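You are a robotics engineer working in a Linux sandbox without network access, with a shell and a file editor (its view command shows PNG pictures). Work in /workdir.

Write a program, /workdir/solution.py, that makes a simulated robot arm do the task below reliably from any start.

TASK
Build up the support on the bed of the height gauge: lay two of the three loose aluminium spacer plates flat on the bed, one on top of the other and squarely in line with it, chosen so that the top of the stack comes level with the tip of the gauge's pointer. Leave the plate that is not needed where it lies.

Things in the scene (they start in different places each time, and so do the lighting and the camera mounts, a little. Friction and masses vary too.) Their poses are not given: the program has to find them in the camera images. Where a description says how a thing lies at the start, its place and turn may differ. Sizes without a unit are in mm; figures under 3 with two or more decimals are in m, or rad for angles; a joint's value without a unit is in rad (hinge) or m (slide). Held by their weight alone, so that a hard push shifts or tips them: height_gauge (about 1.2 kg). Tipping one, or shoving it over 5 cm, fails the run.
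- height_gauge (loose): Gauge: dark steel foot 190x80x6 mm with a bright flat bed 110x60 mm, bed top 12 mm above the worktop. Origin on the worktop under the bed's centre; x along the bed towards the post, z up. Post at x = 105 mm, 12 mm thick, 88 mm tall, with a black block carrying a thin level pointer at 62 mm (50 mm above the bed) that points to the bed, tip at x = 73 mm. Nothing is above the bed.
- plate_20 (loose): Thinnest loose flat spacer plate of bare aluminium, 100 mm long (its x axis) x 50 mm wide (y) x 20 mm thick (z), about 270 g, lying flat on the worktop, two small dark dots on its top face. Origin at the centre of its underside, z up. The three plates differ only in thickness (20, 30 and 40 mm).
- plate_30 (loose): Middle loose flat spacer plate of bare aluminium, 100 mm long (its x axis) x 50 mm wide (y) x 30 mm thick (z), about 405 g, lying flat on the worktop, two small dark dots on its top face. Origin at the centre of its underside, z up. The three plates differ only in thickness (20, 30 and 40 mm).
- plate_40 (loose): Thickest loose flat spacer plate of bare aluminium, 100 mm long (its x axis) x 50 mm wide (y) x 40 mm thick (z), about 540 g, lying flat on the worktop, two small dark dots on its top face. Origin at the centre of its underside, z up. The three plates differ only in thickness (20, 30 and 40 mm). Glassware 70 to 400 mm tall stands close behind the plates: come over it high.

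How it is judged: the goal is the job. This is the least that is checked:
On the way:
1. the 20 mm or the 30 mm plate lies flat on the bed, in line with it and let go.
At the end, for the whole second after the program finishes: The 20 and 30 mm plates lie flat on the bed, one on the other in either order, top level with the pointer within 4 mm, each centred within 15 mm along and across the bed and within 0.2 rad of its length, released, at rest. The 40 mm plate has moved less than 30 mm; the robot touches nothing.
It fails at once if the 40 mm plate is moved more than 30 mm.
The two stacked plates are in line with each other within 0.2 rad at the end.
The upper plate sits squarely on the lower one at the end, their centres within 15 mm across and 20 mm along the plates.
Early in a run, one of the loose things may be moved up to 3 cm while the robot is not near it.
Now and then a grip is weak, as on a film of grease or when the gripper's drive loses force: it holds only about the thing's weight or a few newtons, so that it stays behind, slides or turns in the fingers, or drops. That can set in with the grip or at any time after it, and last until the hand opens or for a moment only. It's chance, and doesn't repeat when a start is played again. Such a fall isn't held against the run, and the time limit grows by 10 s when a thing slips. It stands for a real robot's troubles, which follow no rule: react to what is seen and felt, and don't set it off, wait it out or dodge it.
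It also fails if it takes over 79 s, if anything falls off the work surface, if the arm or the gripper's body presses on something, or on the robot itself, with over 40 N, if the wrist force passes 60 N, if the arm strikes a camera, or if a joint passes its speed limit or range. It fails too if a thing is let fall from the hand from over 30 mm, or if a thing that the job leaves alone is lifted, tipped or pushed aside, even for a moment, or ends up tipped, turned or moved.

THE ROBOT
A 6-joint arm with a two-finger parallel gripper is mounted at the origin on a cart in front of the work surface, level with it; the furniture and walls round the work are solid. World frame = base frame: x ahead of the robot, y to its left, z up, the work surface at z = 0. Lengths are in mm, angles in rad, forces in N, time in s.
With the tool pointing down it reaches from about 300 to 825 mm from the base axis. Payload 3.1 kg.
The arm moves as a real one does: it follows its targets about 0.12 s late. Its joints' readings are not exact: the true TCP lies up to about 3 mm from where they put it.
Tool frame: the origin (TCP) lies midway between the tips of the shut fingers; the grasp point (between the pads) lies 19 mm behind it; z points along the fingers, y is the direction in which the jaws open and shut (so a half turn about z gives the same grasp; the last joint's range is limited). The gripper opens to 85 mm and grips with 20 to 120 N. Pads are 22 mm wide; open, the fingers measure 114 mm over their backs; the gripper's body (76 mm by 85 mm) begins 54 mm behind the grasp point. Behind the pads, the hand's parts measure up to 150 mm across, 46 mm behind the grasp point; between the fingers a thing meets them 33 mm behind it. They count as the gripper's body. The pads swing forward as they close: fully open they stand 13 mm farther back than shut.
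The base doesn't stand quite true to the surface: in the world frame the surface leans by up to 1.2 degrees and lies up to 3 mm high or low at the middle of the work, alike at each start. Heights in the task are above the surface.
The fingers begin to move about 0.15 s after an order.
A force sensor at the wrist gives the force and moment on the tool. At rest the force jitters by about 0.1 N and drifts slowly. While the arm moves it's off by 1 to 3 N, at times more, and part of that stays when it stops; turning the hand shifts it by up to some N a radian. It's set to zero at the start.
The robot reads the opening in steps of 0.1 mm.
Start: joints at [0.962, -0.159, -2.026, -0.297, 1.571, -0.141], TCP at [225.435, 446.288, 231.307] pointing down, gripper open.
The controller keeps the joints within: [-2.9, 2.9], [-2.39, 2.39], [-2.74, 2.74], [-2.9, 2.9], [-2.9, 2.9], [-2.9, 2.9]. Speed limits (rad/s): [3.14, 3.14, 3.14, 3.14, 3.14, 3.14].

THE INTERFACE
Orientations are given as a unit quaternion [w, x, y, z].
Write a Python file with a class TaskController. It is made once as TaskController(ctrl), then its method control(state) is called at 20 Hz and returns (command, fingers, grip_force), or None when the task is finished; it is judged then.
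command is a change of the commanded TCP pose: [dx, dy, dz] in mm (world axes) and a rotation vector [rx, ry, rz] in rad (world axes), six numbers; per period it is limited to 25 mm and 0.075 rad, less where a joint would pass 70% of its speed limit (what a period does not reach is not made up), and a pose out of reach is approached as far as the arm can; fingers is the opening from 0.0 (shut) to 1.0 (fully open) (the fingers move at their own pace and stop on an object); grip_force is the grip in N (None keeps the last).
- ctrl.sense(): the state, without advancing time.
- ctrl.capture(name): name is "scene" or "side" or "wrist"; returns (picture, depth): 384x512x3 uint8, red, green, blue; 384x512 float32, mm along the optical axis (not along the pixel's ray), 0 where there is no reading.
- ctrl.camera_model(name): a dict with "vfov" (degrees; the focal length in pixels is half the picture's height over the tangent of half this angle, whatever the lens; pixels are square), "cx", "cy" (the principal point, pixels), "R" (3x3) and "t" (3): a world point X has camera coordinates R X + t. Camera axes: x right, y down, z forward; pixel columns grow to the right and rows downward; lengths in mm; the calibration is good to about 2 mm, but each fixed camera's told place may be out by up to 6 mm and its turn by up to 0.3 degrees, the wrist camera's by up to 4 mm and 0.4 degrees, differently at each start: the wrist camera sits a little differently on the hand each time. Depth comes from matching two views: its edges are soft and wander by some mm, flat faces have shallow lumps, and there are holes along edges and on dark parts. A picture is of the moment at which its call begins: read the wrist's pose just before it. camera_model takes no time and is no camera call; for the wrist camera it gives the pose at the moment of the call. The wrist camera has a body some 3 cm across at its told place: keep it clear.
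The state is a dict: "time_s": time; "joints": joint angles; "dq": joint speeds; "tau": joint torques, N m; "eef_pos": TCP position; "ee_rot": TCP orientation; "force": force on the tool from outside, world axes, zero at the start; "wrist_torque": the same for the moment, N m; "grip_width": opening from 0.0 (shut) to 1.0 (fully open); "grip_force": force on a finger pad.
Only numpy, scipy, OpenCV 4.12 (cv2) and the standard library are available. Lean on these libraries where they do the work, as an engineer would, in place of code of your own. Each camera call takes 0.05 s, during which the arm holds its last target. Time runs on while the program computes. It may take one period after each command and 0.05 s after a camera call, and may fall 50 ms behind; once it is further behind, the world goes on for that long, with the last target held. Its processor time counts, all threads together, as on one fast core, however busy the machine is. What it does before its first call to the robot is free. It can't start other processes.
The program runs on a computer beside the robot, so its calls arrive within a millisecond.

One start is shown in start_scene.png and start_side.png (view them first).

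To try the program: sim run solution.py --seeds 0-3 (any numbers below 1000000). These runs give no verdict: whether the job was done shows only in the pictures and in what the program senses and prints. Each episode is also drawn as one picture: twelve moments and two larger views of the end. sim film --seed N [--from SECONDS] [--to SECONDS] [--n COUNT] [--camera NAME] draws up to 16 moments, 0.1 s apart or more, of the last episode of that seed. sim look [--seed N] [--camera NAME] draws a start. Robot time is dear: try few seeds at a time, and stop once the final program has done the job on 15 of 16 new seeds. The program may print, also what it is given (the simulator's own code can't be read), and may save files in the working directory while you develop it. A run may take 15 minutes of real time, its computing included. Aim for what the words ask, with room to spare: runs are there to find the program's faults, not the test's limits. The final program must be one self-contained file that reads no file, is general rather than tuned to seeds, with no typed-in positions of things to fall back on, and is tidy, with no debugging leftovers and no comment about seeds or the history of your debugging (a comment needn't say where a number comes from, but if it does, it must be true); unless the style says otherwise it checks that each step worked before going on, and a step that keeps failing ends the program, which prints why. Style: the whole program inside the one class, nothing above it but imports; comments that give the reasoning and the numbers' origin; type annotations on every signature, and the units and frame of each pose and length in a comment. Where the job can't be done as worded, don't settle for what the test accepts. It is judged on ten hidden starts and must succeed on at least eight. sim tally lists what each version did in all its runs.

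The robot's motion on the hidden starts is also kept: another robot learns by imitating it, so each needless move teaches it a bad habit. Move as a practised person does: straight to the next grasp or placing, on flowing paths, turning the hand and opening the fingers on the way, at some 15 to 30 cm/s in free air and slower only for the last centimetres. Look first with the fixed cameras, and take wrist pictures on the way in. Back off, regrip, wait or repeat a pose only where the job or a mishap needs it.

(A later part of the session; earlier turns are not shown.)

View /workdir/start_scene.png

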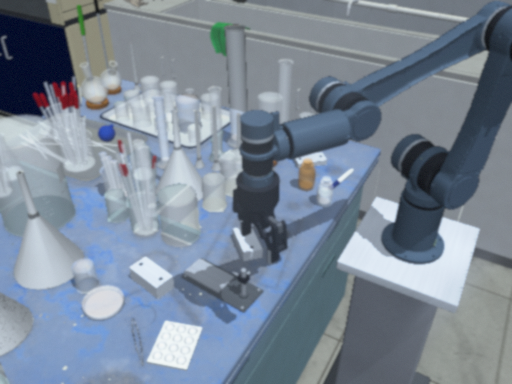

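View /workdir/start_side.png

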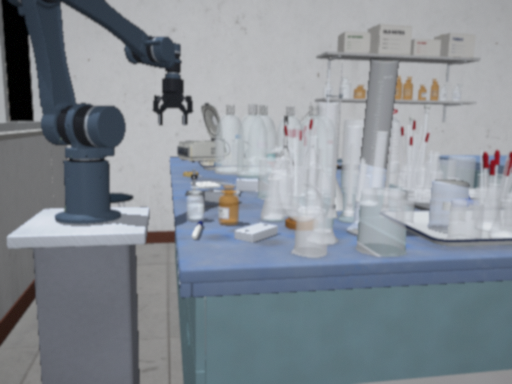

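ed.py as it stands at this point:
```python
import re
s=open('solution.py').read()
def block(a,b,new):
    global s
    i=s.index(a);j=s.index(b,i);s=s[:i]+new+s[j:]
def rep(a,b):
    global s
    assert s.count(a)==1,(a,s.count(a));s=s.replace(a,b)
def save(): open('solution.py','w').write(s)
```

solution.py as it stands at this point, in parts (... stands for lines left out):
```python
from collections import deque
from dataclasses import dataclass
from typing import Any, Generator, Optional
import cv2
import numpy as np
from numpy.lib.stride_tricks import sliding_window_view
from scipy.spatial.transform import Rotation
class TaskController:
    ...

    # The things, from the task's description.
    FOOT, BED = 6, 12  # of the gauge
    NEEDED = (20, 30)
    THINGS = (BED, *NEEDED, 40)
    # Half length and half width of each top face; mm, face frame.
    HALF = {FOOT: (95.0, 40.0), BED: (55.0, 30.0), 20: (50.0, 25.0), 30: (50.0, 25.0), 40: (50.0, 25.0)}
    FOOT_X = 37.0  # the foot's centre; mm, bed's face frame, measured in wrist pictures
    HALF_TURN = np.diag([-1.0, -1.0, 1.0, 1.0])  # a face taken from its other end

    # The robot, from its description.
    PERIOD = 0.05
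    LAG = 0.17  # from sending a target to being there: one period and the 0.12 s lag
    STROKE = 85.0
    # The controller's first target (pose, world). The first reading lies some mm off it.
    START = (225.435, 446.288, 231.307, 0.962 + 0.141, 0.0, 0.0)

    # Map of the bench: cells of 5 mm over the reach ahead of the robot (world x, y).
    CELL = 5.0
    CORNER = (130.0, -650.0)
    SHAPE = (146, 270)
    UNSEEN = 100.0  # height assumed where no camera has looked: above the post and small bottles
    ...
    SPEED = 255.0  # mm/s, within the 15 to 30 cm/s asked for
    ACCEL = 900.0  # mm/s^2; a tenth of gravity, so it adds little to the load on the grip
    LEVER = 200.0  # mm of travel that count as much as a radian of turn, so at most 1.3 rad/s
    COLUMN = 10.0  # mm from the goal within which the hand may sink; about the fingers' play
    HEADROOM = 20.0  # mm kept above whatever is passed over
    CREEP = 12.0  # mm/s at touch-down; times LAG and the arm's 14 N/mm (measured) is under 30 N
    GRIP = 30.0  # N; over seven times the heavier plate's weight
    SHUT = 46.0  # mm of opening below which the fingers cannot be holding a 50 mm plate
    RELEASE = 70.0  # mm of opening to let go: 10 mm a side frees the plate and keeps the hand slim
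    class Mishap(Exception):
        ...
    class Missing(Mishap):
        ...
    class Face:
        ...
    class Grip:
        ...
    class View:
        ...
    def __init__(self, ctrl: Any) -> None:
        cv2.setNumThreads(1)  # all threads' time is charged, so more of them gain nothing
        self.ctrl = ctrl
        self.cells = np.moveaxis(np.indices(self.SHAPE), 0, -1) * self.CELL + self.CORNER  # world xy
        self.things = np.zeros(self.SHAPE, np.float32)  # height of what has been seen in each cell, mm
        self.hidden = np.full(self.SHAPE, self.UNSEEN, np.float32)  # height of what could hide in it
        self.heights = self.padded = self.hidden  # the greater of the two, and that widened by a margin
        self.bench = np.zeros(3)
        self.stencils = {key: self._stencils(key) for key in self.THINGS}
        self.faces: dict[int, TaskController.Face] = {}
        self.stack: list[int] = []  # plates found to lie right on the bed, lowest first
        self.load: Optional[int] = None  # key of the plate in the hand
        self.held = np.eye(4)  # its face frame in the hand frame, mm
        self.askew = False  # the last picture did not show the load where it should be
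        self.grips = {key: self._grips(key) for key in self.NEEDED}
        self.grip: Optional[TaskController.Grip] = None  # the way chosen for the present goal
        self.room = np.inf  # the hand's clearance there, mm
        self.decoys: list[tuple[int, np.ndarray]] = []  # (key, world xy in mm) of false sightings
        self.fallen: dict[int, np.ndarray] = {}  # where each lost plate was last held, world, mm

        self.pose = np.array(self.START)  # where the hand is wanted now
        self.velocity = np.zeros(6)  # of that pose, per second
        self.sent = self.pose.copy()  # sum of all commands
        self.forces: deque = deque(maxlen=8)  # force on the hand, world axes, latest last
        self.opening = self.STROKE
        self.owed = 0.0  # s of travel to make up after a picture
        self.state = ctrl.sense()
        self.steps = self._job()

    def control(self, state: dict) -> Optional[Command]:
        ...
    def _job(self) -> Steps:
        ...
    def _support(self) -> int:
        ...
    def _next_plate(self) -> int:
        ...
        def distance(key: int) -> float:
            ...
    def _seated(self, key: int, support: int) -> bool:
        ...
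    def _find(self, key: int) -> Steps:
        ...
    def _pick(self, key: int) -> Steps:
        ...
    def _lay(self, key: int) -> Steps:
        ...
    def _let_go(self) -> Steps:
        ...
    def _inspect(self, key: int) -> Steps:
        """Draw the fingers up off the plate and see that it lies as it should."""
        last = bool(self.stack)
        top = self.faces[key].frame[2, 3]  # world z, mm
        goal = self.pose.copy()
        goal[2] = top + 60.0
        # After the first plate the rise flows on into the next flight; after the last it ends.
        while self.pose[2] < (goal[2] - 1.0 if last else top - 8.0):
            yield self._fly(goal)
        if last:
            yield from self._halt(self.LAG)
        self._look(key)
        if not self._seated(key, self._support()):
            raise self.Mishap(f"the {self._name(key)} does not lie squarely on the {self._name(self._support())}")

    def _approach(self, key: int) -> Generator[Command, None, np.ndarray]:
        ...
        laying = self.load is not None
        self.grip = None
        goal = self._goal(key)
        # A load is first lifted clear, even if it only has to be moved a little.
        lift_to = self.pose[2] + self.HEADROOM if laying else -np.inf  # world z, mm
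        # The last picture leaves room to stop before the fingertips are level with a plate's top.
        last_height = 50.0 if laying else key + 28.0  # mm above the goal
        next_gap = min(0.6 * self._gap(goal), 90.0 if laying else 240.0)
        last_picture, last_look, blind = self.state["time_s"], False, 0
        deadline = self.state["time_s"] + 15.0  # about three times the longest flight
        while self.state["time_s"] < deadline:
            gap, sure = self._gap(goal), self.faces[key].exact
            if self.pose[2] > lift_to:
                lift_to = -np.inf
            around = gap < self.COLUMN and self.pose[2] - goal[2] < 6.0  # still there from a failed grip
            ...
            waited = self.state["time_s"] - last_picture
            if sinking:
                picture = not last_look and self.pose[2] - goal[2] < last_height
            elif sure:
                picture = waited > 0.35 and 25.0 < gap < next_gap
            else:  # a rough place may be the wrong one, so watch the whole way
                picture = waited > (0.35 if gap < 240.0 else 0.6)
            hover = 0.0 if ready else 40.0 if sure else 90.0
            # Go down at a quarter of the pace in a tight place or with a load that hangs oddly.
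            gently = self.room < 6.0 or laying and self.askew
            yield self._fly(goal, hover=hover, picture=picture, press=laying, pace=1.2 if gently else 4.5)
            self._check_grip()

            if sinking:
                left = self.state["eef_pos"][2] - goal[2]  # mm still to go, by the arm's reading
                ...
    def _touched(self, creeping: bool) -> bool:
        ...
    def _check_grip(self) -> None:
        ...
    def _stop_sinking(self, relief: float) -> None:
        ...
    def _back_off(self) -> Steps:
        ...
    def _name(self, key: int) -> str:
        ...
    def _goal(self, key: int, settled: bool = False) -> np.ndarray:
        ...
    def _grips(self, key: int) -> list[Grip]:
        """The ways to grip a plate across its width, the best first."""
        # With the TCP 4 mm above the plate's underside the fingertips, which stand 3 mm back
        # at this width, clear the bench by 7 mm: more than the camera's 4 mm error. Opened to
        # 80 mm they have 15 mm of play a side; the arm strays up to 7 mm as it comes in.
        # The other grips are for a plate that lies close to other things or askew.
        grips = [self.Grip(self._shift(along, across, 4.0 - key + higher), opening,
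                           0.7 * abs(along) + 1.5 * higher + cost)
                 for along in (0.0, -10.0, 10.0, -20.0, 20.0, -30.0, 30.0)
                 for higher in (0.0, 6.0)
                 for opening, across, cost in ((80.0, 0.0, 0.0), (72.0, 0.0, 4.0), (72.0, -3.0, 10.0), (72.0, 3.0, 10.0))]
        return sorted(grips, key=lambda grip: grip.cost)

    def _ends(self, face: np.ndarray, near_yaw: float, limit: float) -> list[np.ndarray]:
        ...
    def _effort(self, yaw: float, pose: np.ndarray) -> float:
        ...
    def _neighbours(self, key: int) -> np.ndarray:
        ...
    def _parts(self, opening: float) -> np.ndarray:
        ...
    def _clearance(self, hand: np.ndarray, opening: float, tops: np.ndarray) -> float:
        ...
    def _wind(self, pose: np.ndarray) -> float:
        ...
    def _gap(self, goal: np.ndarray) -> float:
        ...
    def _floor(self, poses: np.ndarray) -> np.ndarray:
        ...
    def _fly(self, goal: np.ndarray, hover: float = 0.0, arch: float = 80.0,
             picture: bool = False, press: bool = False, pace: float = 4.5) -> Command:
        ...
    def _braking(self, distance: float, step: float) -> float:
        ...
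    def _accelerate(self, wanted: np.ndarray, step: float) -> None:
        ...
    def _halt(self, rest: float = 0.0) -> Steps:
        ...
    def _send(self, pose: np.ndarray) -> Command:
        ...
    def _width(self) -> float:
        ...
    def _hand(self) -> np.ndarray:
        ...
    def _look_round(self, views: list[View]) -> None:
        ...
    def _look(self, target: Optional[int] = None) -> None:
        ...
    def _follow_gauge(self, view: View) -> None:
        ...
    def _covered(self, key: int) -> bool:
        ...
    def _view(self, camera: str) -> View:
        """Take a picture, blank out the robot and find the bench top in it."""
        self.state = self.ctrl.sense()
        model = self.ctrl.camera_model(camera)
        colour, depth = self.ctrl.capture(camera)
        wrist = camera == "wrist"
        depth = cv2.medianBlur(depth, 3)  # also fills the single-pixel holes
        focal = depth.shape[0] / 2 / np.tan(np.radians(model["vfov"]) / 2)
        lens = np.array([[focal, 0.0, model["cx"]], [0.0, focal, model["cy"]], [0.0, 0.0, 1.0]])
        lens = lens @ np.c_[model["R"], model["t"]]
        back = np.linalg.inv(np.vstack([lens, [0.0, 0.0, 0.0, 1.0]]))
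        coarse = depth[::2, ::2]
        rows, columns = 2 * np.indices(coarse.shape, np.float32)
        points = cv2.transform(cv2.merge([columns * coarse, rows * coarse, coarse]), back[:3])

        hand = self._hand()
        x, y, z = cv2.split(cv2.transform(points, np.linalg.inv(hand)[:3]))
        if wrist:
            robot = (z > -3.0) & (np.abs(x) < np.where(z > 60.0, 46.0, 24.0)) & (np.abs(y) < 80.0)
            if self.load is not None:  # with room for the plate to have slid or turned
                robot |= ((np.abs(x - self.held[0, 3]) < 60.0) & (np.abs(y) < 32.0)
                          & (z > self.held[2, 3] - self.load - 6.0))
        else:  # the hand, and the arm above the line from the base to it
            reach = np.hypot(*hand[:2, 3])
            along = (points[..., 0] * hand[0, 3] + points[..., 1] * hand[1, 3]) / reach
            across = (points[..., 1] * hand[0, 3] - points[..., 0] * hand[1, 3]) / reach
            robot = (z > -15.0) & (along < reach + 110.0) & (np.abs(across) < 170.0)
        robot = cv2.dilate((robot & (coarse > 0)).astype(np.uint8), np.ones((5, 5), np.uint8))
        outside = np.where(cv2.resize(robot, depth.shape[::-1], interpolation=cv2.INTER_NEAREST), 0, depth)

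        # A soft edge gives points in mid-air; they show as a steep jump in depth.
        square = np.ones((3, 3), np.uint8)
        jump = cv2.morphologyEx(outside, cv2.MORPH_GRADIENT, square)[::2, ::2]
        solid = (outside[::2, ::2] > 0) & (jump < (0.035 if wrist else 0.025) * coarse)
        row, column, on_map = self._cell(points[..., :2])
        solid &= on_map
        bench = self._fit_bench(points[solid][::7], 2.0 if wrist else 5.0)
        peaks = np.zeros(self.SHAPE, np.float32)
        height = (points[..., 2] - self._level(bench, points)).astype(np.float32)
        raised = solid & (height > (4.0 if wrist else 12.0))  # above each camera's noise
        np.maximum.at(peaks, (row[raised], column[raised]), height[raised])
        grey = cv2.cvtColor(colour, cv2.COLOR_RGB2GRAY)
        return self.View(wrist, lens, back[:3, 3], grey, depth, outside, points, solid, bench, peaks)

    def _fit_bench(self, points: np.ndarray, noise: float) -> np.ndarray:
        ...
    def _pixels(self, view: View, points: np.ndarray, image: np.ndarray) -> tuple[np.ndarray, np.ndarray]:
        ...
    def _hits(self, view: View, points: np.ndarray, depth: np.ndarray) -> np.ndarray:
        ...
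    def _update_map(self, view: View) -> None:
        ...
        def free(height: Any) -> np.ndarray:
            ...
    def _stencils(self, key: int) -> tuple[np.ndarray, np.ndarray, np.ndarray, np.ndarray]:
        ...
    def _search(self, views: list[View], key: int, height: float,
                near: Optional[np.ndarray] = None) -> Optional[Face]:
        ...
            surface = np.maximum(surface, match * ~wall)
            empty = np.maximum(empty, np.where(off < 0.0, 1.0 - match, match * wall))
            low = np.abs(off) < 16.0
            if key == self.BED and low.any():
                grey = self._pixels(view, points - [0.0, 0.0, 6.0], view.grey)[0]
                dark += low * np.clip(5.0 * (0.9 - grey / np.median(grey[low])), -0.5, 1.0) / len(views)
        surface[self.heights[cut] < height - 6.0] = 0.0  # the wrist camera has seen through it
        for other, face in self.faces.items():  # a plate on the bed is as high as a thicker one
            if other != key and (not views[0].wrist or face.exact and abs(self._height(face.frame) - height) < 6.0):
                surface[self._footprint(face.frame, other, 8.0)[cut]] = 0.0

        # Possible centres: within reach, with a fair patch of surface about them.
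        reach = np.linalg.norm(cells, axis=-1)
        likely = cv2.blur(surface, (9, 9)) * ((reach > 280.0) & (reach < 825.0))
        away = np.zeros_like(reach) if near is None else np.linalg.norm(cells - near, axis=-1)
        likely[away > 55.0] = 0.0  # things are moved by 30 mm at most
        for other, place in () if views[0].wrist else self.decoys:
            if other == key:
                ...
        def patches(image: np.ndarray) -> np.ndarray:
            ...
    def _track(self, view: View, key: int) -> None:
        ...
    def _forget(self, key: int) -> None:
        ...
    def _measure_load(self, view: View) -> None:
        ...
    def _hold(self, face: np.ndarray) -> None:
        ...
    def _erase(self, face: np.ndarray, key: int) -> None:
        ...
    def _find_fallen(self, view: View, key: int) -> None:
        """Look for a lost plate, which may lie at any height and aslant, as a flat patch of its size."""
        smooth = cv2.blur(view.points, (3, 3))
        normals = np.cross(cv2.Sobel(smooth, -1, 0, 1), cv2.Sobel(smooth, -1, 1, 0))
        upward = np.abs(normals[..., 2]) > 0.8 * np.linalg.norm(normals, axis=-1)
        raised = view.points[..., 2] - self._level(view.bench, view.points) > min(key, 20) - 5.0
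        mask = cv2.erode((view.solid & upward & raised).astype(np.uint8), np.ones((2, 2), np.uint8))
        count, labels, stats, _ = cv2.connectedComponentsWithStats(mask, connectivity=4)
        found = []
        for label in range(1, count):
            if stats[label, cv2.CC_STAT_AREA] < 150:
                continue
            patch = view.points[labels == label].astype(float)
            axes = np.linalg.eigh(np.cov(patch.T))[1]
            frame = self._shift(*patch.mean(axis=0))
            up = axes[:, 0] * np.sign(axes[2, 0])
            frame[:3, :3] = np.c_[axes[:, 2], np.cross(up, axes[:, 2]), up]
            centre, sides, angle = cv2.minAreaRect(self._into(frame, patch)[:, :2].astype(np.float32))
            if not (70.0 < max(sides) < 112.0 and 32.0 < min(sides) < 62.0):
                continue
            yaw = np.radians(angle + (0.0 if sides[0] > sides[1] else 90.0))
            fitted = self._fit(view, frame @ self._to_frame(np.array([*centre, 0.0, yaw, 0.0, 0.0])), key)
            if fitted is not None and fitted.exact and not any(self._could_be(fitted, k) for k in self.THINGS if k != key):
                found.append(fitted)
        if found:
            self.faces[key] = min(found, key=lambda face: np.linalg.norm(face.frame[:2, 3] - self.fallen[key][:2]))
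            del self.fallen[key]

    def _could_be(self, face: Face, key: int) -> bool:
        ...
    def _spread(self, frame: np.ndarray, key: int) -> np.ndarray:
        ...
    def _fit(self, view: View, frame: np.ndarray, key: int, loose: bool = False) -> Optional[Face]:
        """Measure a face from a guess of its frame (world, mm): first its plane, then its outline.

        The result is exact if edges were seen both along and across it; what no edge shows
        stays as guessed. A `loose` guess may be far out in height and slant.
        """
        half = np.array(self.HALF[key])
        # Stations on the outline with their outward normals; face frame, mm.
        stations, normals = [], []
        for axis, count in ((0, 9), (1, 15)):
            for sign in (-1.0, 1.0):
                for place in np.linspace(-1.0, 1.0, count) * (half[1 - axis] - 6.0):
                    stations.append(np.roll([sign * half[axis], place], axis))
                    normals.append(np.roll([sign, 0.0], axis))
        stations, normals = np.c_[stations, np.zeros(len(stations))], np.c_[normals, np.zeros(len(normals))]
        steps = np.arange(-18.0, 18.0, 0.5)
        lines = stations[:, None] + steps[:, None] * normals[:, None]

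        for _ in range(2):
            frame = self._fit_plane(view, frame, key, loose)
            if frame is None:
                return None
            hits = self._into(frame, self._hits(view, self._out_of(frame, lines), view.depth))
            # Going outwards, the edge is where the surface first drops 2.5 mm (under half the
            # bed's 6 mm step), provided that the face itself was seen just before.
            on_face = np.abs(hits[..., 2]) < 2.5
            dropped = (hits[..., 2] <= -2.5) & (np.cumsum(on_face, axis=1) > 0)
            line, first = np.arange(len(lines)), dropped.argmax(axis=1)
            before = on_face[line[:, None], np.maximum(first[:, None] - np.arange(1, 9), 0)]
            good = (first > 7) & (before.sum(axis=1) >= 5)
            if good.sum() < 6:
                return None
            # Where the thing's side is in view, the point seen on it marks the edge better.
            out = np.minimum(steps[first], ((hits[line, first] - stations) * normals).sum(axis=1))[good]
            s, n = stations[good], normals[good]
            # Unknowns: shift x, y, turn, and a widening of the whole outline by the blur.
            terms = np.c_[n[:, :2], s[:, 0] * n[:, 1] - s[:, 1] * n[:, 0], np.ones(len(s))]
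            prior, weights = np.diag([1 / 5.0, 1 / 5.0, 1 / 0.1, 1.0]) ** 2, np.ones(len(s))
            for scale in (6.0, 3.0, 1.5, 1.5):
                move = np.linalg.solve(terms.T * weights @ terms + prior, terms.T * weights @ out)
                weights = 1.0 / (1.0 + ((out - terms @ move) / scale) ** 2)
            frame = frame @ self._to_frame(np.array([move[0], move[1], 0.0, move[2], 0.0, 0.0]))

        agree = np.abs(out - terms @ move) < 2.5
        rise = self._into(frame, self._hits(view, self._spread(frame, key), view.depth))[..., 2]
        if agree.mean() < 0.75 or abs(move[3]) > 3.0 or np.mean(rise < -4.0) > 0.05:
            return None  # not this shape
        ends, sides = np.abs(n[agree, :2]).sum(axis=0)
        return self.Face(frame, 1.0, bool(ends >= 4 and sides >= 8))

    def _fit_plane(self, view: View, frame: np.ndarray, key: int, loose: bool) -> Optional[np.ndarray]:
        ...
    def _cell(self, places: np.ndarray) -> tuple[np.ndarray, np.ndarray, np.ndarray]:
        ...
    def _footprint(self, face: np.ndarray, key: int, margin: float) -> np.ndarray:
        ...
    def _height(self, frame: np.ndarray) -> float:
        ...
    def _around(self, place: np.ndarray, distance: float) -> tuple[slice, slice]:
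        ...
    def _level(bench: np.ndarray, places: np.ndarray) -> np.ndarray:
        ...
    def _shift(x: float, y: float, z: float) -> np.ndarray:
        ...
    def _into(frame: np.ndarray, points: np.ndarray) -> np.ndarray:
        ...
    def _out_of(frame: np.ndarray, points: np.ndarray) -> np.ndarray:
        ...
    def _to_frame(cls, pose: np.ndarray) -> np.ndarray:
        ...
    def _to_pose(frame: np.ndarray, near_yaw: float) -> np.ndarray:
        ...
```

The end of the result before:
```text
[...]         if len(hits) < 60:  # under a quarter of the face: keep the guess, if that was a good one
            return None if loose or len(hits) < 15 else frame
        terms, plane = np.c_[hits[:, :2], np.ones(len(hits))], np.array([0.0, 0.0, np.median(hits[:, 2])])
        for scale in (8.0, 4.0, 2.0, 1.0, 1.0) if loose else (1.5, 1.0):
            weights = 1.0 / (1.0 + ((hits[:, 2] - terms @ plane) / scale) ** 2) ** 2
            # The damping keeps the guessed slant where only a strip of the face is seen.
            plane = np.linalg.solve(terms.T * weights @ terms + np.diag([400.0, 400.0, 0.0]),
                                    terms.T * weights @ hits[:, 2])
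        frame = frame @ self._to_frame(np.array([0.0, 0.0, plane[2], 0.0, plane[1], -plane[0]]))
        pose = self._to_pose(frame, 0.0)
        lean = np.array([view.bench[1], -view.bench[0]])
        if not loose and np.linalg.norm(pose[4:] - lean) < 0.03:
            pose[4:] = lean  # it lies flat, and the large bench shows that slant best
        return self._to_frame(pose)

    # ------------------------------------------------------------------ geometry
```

```bash
cd /workdir; cat > e12.py <<'E'
import ed
from ed import block,rep
rep("FOOT_X = 37.0","FOOT_X = 40.0")
block("        for other, face in self.faces.items():  # a plate on the bed","                surface[self._footprint",'''        for other, face in self.faces.items():  # a plate on the bed is as high as a thicker one
            level = self._height(face.frame)
            certain = face.exact or abs(level - other) > 8.0  # measured, or laid there by the hand
            if other != key and (not views[0].wrist or certain and abs(level - height) < 6.0):
''')
rep('''                 for opening, across, cost in ((80.0, 0.0, 0.0), (72.0, 0.0, 4.0), (72.0, -3.0, 10.0), (72.0, 3.0, 10.0))]
''','''                 for opening, across, cost in ((80.0, 0.0, 0.0), (72.0, 0.0, 4.0),
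                                               (72.0, -3.0, 10.0), (72.0, 3.0, 10.0))]
''')
rep("        # The other grips are for a plate that lies close to other things or askew.\n","        # The other grips are for a plate that lies close to other things or askew; their\n        # shifts along, across and higher are in mm in the plate's face frame.\n")
rep('''            if fitted is not None and fitted.exact and not any(self._could_be(fitted, k) for k in self.THINGS if k != key):
''','''            if fitted and fitted.exact and not any(self._could_be(fitted, k) for k in self.THINGS if k != key):
''')
rep("        x, y, z = cv2.split(cv2.transform(points, np.linalg.inv(hand)[:3]))\n        if wrist:\n","        x, y, z = cv2.split(cv2.transform(points, np.linalg.inv(hand)[:3]))  # hand frame, mm\n        if wrist:  # the hand's parts with some mm to spare\n")
rep("        goal[2] = top + 60.0\n","        goal[2] = top + 60.0  # hand pose, world; from there the whole plate is in view\n")
rep("            hover = 0.0 if ready else 40.0 if sure else 90.0\n","            hover = 0.0 if ready else 40.0 if sure else 90.0  # mm above the goal; higher gives a wider view\n")
rep("        next_gap = min(0.6 * self._gap(goal), 90.0 if laying else 240.0)\n","        # The first is taken when a plate is well in view, or a support is about to go under the load.\n        next_gap = min(0.6 * self._gap(goal), 90.0 if laying else 240.0)  # mm\n")
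rep("self.CELL + self.CORNER  # world xy","self.CELL + self.CORNER  # world xy, mm")
rep("        self.opening = self.STROKE\n","        self.opening = self.STROKE  # wanted between the fingers, mm\n")
rep("    STROKE = 85.0\n","    STROKE = 85.0  # mm\n")
rep("        self.bench = np.zeros(3)\n","        self.bench = np.zeros(3)  # as in View, from the latest wrist picture\n")
rep("# where the hand is wanted now","# where the hand is wanted now (pose, world)")
rep("# sum of all commands","# the pose that the commands so far add up to")
rep("        steps = np.arange(-18.0, 18.0, 0.5)\n","        steps = np.arange(-18.0, 18.0, 0.5)  # mm outwards from each station\n")
rep("            if not (70.0 < max(sides)","            # The patch is 100 x 50 mm, less what the soft edges take away.\n            if not (70.0 < max(sides)")
ed.save()
E
python3 e12.py; OMP_NUM_THREADS=1 python3 off.py | grep fix; md5sum solution.py; sim run solution.py --seeds 100-103
```

```text
fix 12 E 1.00 h11.9 [405.01 399.84   2.91] | 20 E 1.00 h20.0 [417.35 212.35  -0.09] | 30 c 0.58 h30.0 [ 355.   -230.      1.83] | 40 c 0.56 h40.0 [560.   455.     2.88]
fix 12 E 1.00 h11.9 [410.21 313.24   2.95] | 20 E 1.00 h19.9 [442.18 429.59   0.35] | 30 c 0.71 h30.0 [ 435.   -230.      2.36] | 40 c 1.00 h39.8 [421.41 120.42   0.35]
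fix 12 c 1.00 h11.9 [422.05 125.97  -2.9 ] | 20 E 1.00 h19.9 [382.79 445.17   1.84] | 30 E 1.00 h30.0 [300.5  362.07   2.58] | 40 c 0.50 h40.0 [ 410.   -240.      2.88]
fix 12 E 1.00 h12.0 [411.35 205.09  -3.09] | 20 E 1.00 h20.0 [464.13 445.04   1.11] | 30 c 0.77 h30.0 [ 395.   -290.      1.57]
fix 20 E 1.00 h20.1 [442.41 406.87   0.55] | 30 E 1.00 h30.1 [385.55 274.16   1.36]
fix 12 E 1.00 h11.8 [434.55 178.04   2.94] | 20 E 1.00 h19.9 [491.59 470.69   2.86] | 30 c 0.78 h30.0 [ 355.   -270.      1.83] | 40 E 1.00 h39.9 [401.   289.44   0.04]
f60f93d0919c71b246121de4d2968679  solution.py
seed 100: ran (10.85 s)
  peaks (forces smoothed over 0.04 s; joint_speed as a share of its limit): {'wrist_N': 6.46, 'joint_speed': 0.49}
  printed:
    Done: the stack is in line with the bed and level with the pointer.
seed 101: ran (14.65 s)
  peaks (forces smoothed over 0.04 s; joint_speed as a share of its limit): {'wrist_N': 6.85, 'joint_speed': 0.58}
  printed:
    3.0 s: the 30 mm plate slipped out of the fingers
    4.9 s: the 30 mm plate slipped out of the fingers
    Done: the stack is in line with the bed and level with the pointer.
seed 102: ran (11.3 s)
  peaks (forces smoothed over 0.04 s; joint_speed as a share of its limit): {'wrist_N': 7.05, 'joint_speed': 0.36}
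  printed:
    Done: the stack is in line with the bed and level with the pointer.
seed 103: ran (11.45 s)
  peaks (forces smoothed over 0.04 s; joint_speed as a share of its limit): {'wrist_N': 6.16, 'joint_speed': 0.41}
  printed:
    Done: the stack is in line with the bed and level with the pointer.
seed 100 drawn, picture: /workdir/pics/film_28_100.png
seed 101 drawn, picture: /workdir/pics/film_28_101.png
seed 102 drawn, picture: /workdir/pics/film_28_102.png
seed 103 drawn, picture: /workdir/pics/film_28_103.png
4 run
```

View /workdir/pics/film_28_101.png

```bash
cd /workdir; sim film --seed 101 --from 1.8 --to 6.3 --n 16 --camera wrist; cp $(ls -t pics/part* | head -1) b.png
```

View /workdir/b.png

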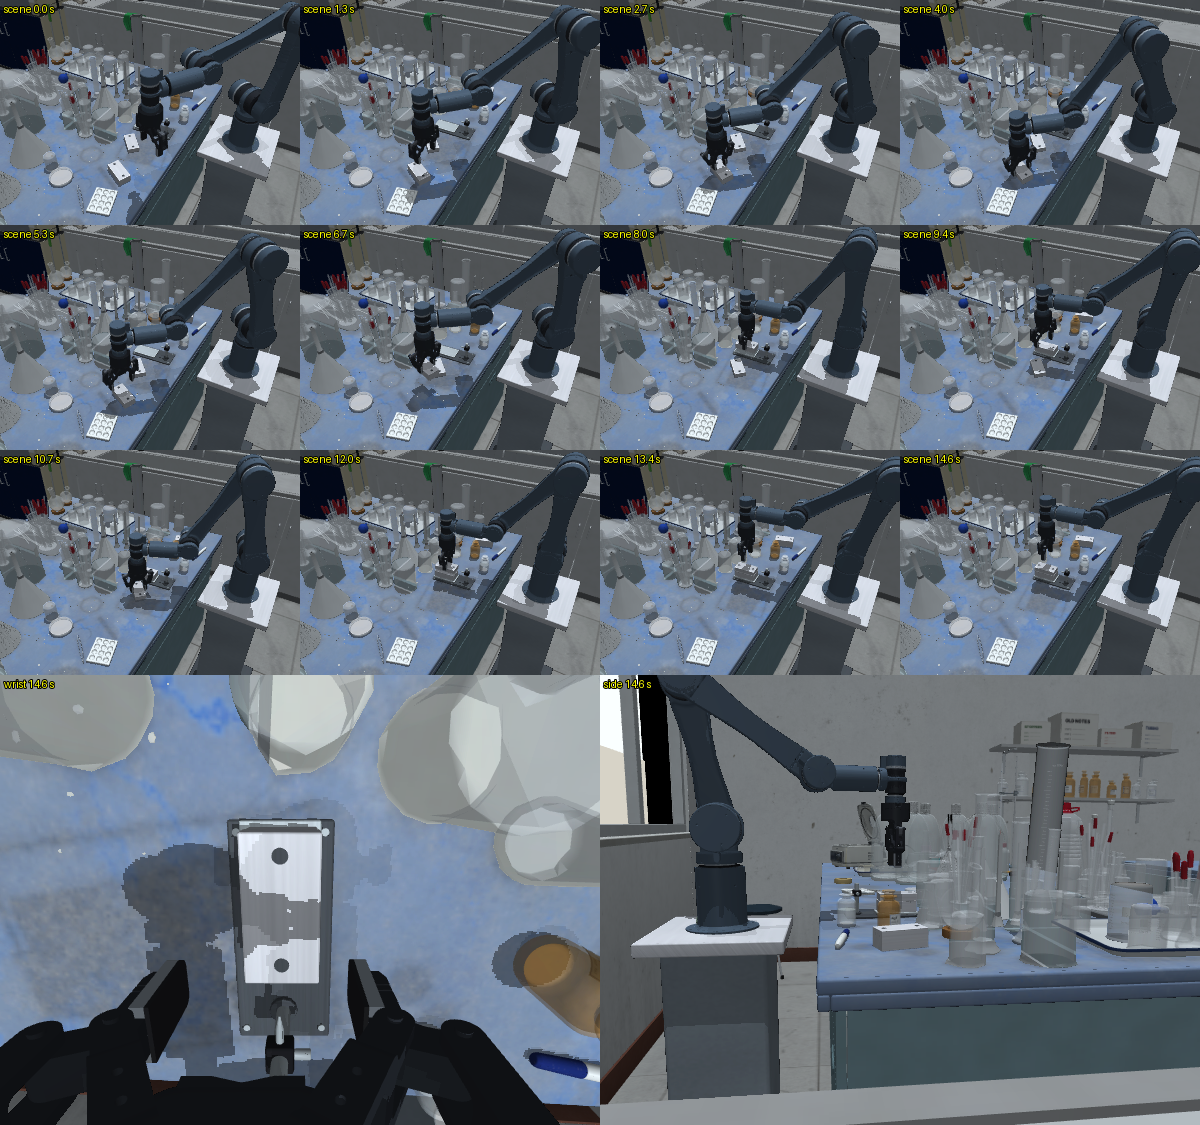

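```text
picture: /workdir/pics/part_4_101.png
```

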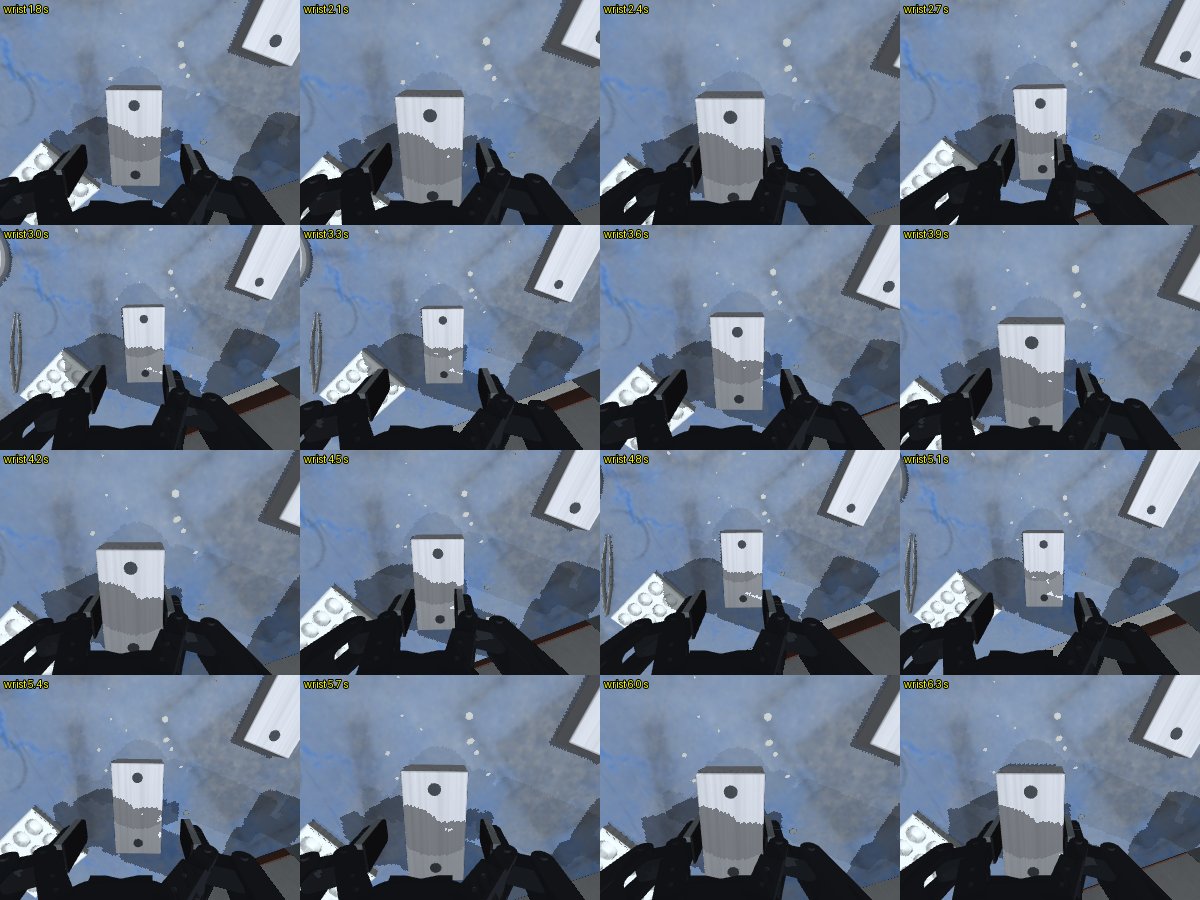

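```bash
cd /workdir; sim run solution.py --seeds 104-109 | grep -v printed
```

```text
seed 104: ran (12.35 s)
  peaks (forces smoothed over 0.04 s; joint_speed as a share of its limit): {'wrist_N': 6.49, 'joint_speed': 0.33}
    Done: the stack is in line with the bed and level with the pointer.
seed 105: ran (15.22 s, 0.07 s of it while the program computed)
  peaks (forces smoothed over 0.04 s; joint_speed as a share of its limit): {'wrist_N': 6.75, 'joint_speed': 0.31}
    Done: the stack is in line with the bed and level with the pointer.
seed 106: ran (13.15 s)
  peaks (forces smoothed over 0.04 s; joint_speed as a share of its limit): {'wrist_N': 6.1, 'joint_speed': 0.36}
    Done: the stack is in line with the bed and level with the pointer.
seed 107: ran (13.85 s)
  peaks (forces smoothed over 0.04 s; joint_speed as a share of its limit): {'wrist_N': 13.58, 'joint_speed': 0.55}
    Done: the stack is in line with the bed and level with the pointer.
seed 108: ran (16.05 s)
  peaks (forces smoothed over 0.04 s; joint_speed as a share of its limit): {'wrist_N': 7.04, 'joint_speed': 0.34}
    Done: the stack is in line with the bed and level with the pointer.
seed 109: ran (15.15 s)
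  peaks (forces smoothed over 0.04 s; joint_speed as a share of its limit): {'wrist_N': 7.25, 'joint_speed': 0.6}
    Done: the stack is in line with the bed and level with the pointer.
seed 104 drawn, picture: /workdir/pics/film_34_104.png
seed 105 drawn, picture: /workdir/pics/film_34_105.png
seed 106 drawn, picture: /workdir/pics/film_34_106.png
seed 107 drawn, picture: /workdir/pics/film_34_107.png
seed 108 drawn, picture: /workdir/pics/film_34_108.png
seed 109 drawn, picture: /workdir/pics/film_34_109.png
6 run
```

```bash
cd /workdir; sim run solution.py --seeds 110-115 | grep -v -E 'printed|drawn'; python3 - <<'E'
import cv2,glob,numpy as np
o=[]
for s in range(100,116):
    I=cv2.imread(glob.glob(f'pics/film_*_{s}.png')[-1])[675:,:600];I=cv2.resize(I,(480,360));cv2.putText(I,str(s),(400,30),0,1,(0,255,255),2);o.append(I)
cv2.imwrite('a.png',np.vstack([np.hstack(o[i:i+4]) for i in range(0,16,4)]))
o=[]
for s in range(100,116):
    I=cv2.imread(glob.glob(f'pics/film_*_{s}.png')[-1]);I=np.hstack([I[50:215,30:230],I[500:665,930:1130]]);I=cv2.resize(I,None,fx=1.25,fy=1.25);cv2.putText(I,str(s),(5,20),0,.7,(0,255,255),2);o.append(I)
cv2.imwrite('b.png',np.vstack([np.hstack(o[i:i+4]) for i in range(0,16,4)]))
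E
```

View /workdir/a.png

View /workdir/b.png

```text
seed 110: ran (15.54 s, 0.24 s of it while the program computed)
  peaks (forces smoothed over 0.04 s; joint_speed as a share of its limit): {'wrist_N': 7.6, 'joint_speed': 0.34}
    Done: the stack is in line with the bed and level with the pointer.
seed 111: ran (15.08 s, 0.13 s of it while the program computed)
  peaks (forces smoothed over 0.04 s; joint_speed as a share of its limit): {'wrist_N': 6.0, 'joint_speed': 0.37}
    Done: the stack is in line with the bed and level with the pointer.
seed 112: ran (12.13 s, 0.08 s of it while the program computed)
  peaks (forces smoothed over 0.04 s; joint_speed as a share of its limit): {'wrist_N': 7.31, 'joint_speed': 0.51}
    Done: the stack is in line with the bed and level with the pointer.
seed 113: ran (14.87 s, 0.07 s of it while the program computed)
  peaks (forces smoothed over 0.04 s; joint_speed as a share of its limit): {'wrist_N': 7.05, 'joint_speed': 0.45}
    2.8 s: the 30 mm plate slipped out of the fingers
    Done: the stack is in line with the bed and level with the pointer.
seed 114: ran (19.2 s)
  peaks (forces smoothed over 0.04 s; joint_speed as a share of its limit): {'wrist_N': 7.32, 'joint_speed': 0.57}
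    9.9 s: the 20 mm plate does not lie squarely on the 30 mm plate
    11.7 s: the 20 mm plate cannot be made out from above
    17.8 s: the 20 mm plate is nowhere to be seen with a broad face up
    Giving up: the 20 mm plate is nowhere to be seen with a broad face up
seed 115: ran (14.65 s)
  peaks (forces smoothed over 0.04 s; joint_speed as a share of its limit): {'wrist_N': 5.66, 'joint_speed': 0.38}
    Done: the stack is in line with the bed and level with the pointer.
6 run
```

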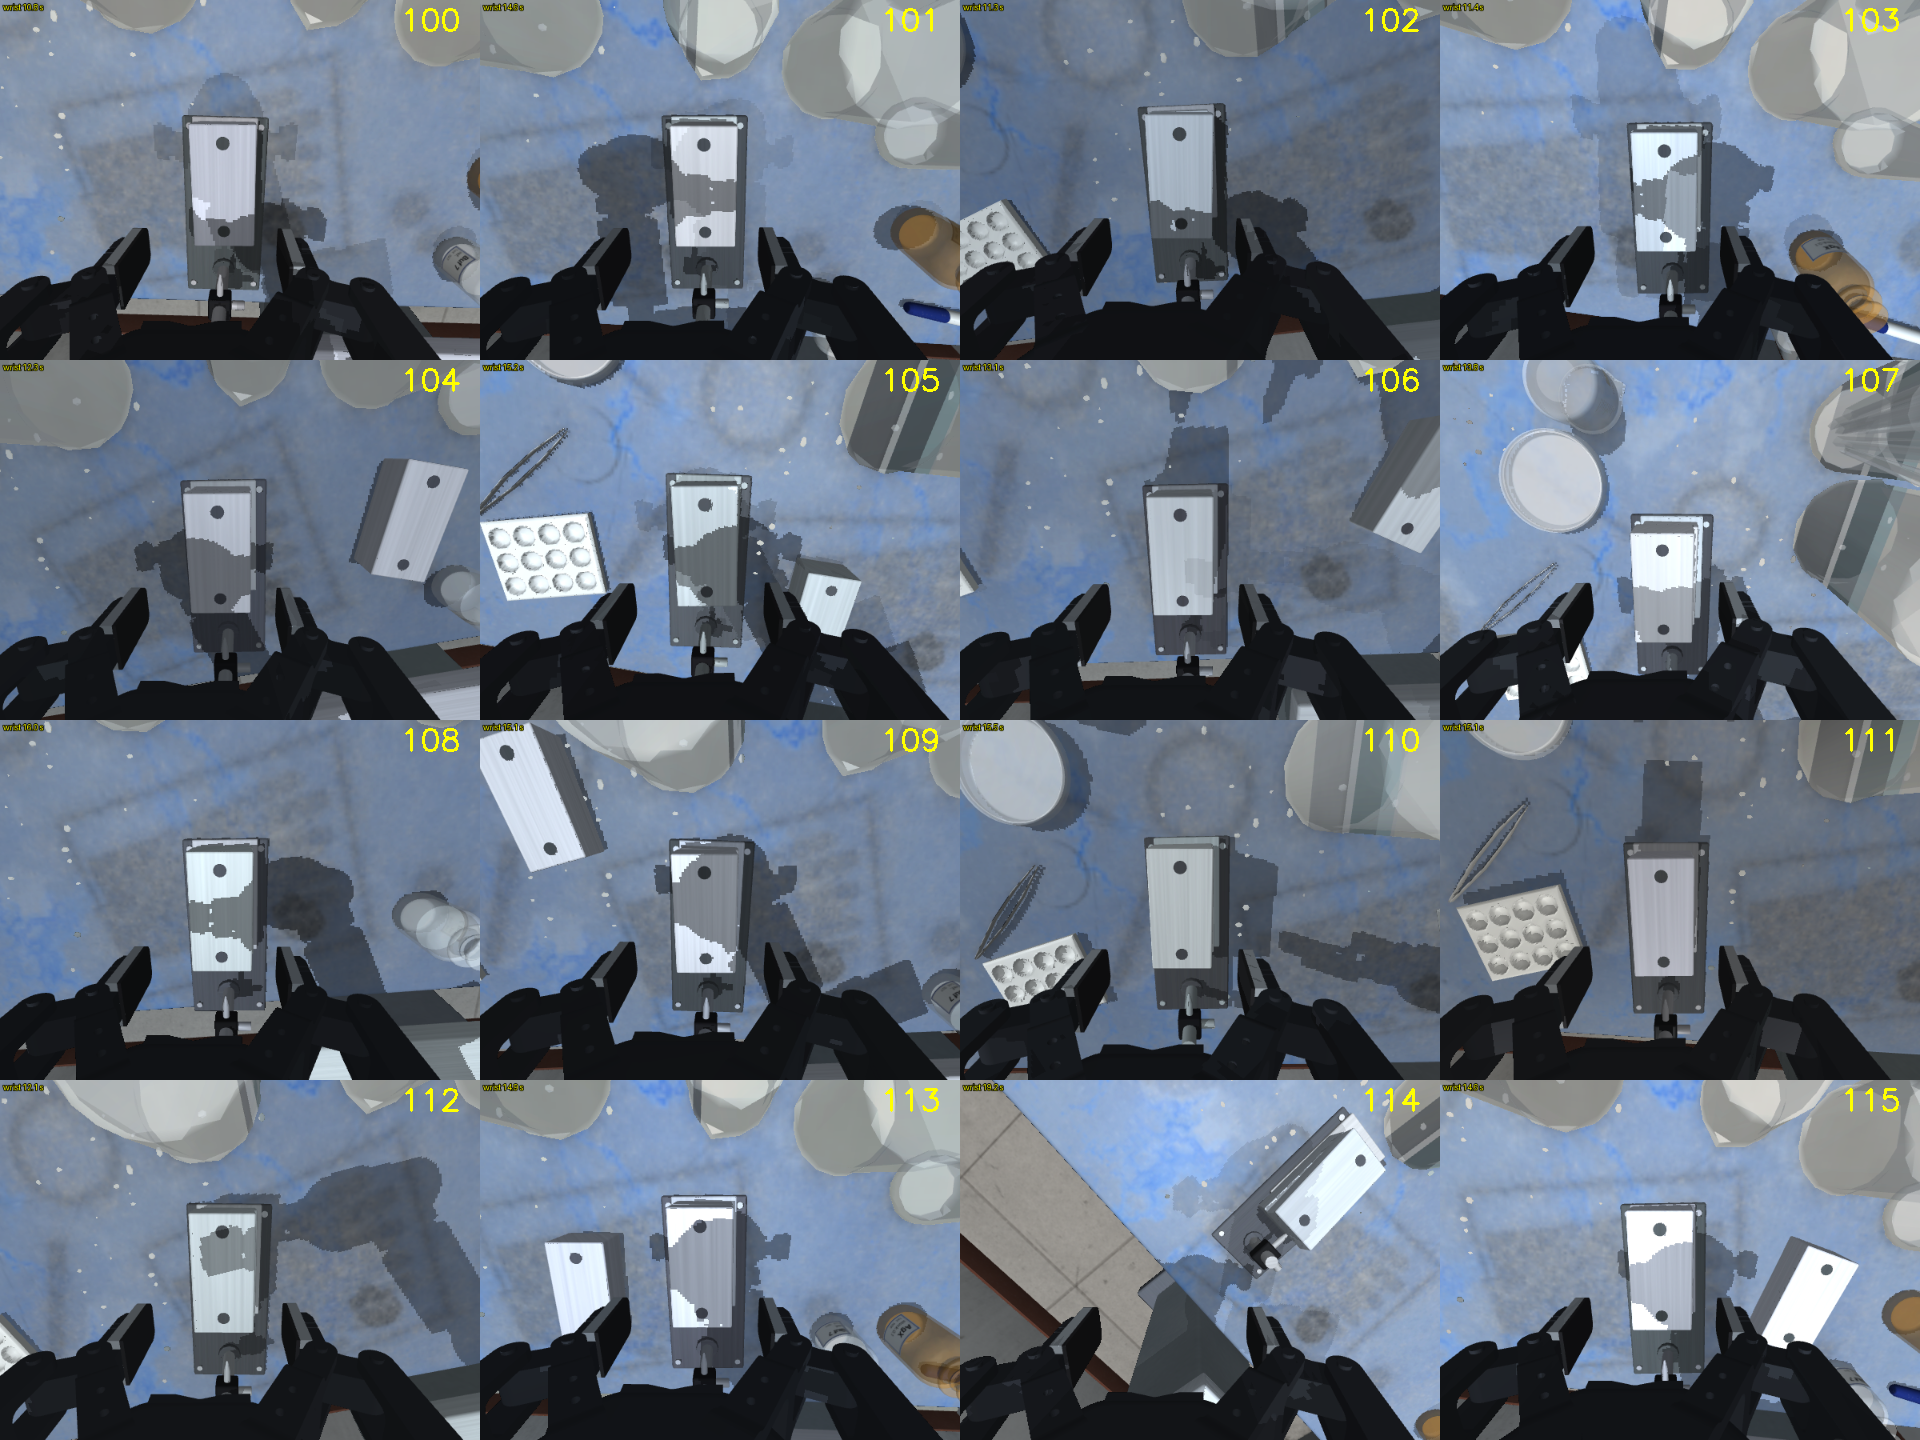

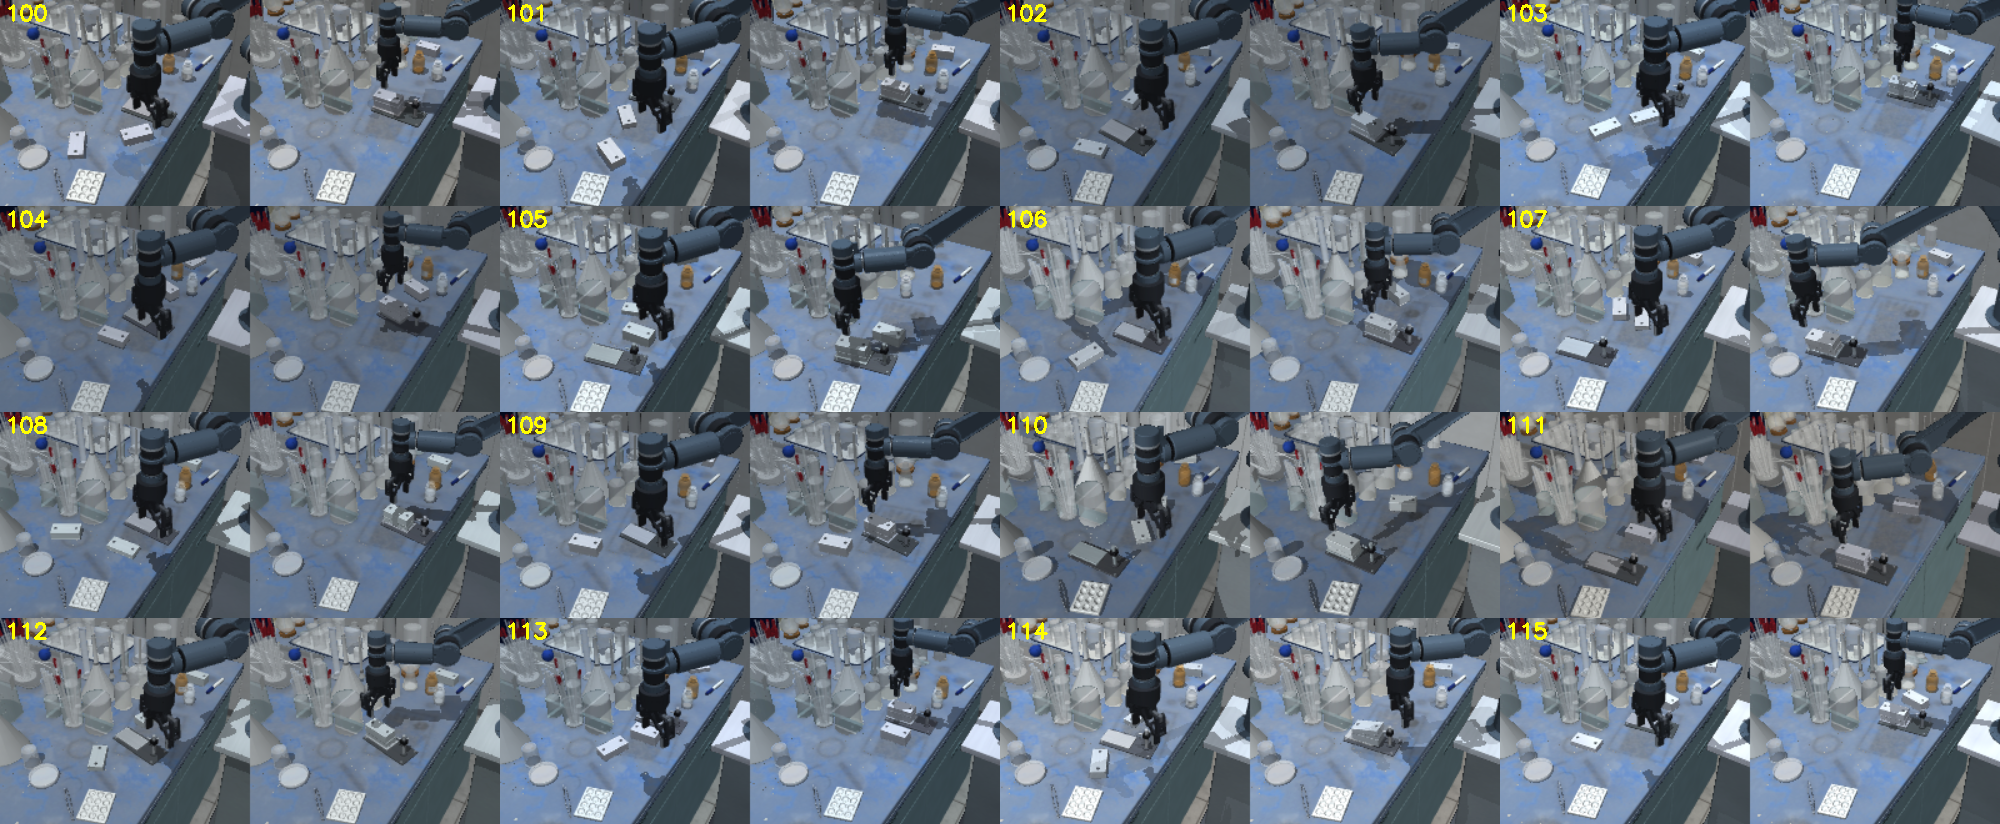

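```bash
cd /workdir; sim film --seed 114 --from 7.4 --to 10.7 --n 12 --camera wrist; cp $(ls -t pics/part* | head -1) b.png
```

View /workdir/b.png

```text
picture: /workdir/pics/part_5_114.png
```

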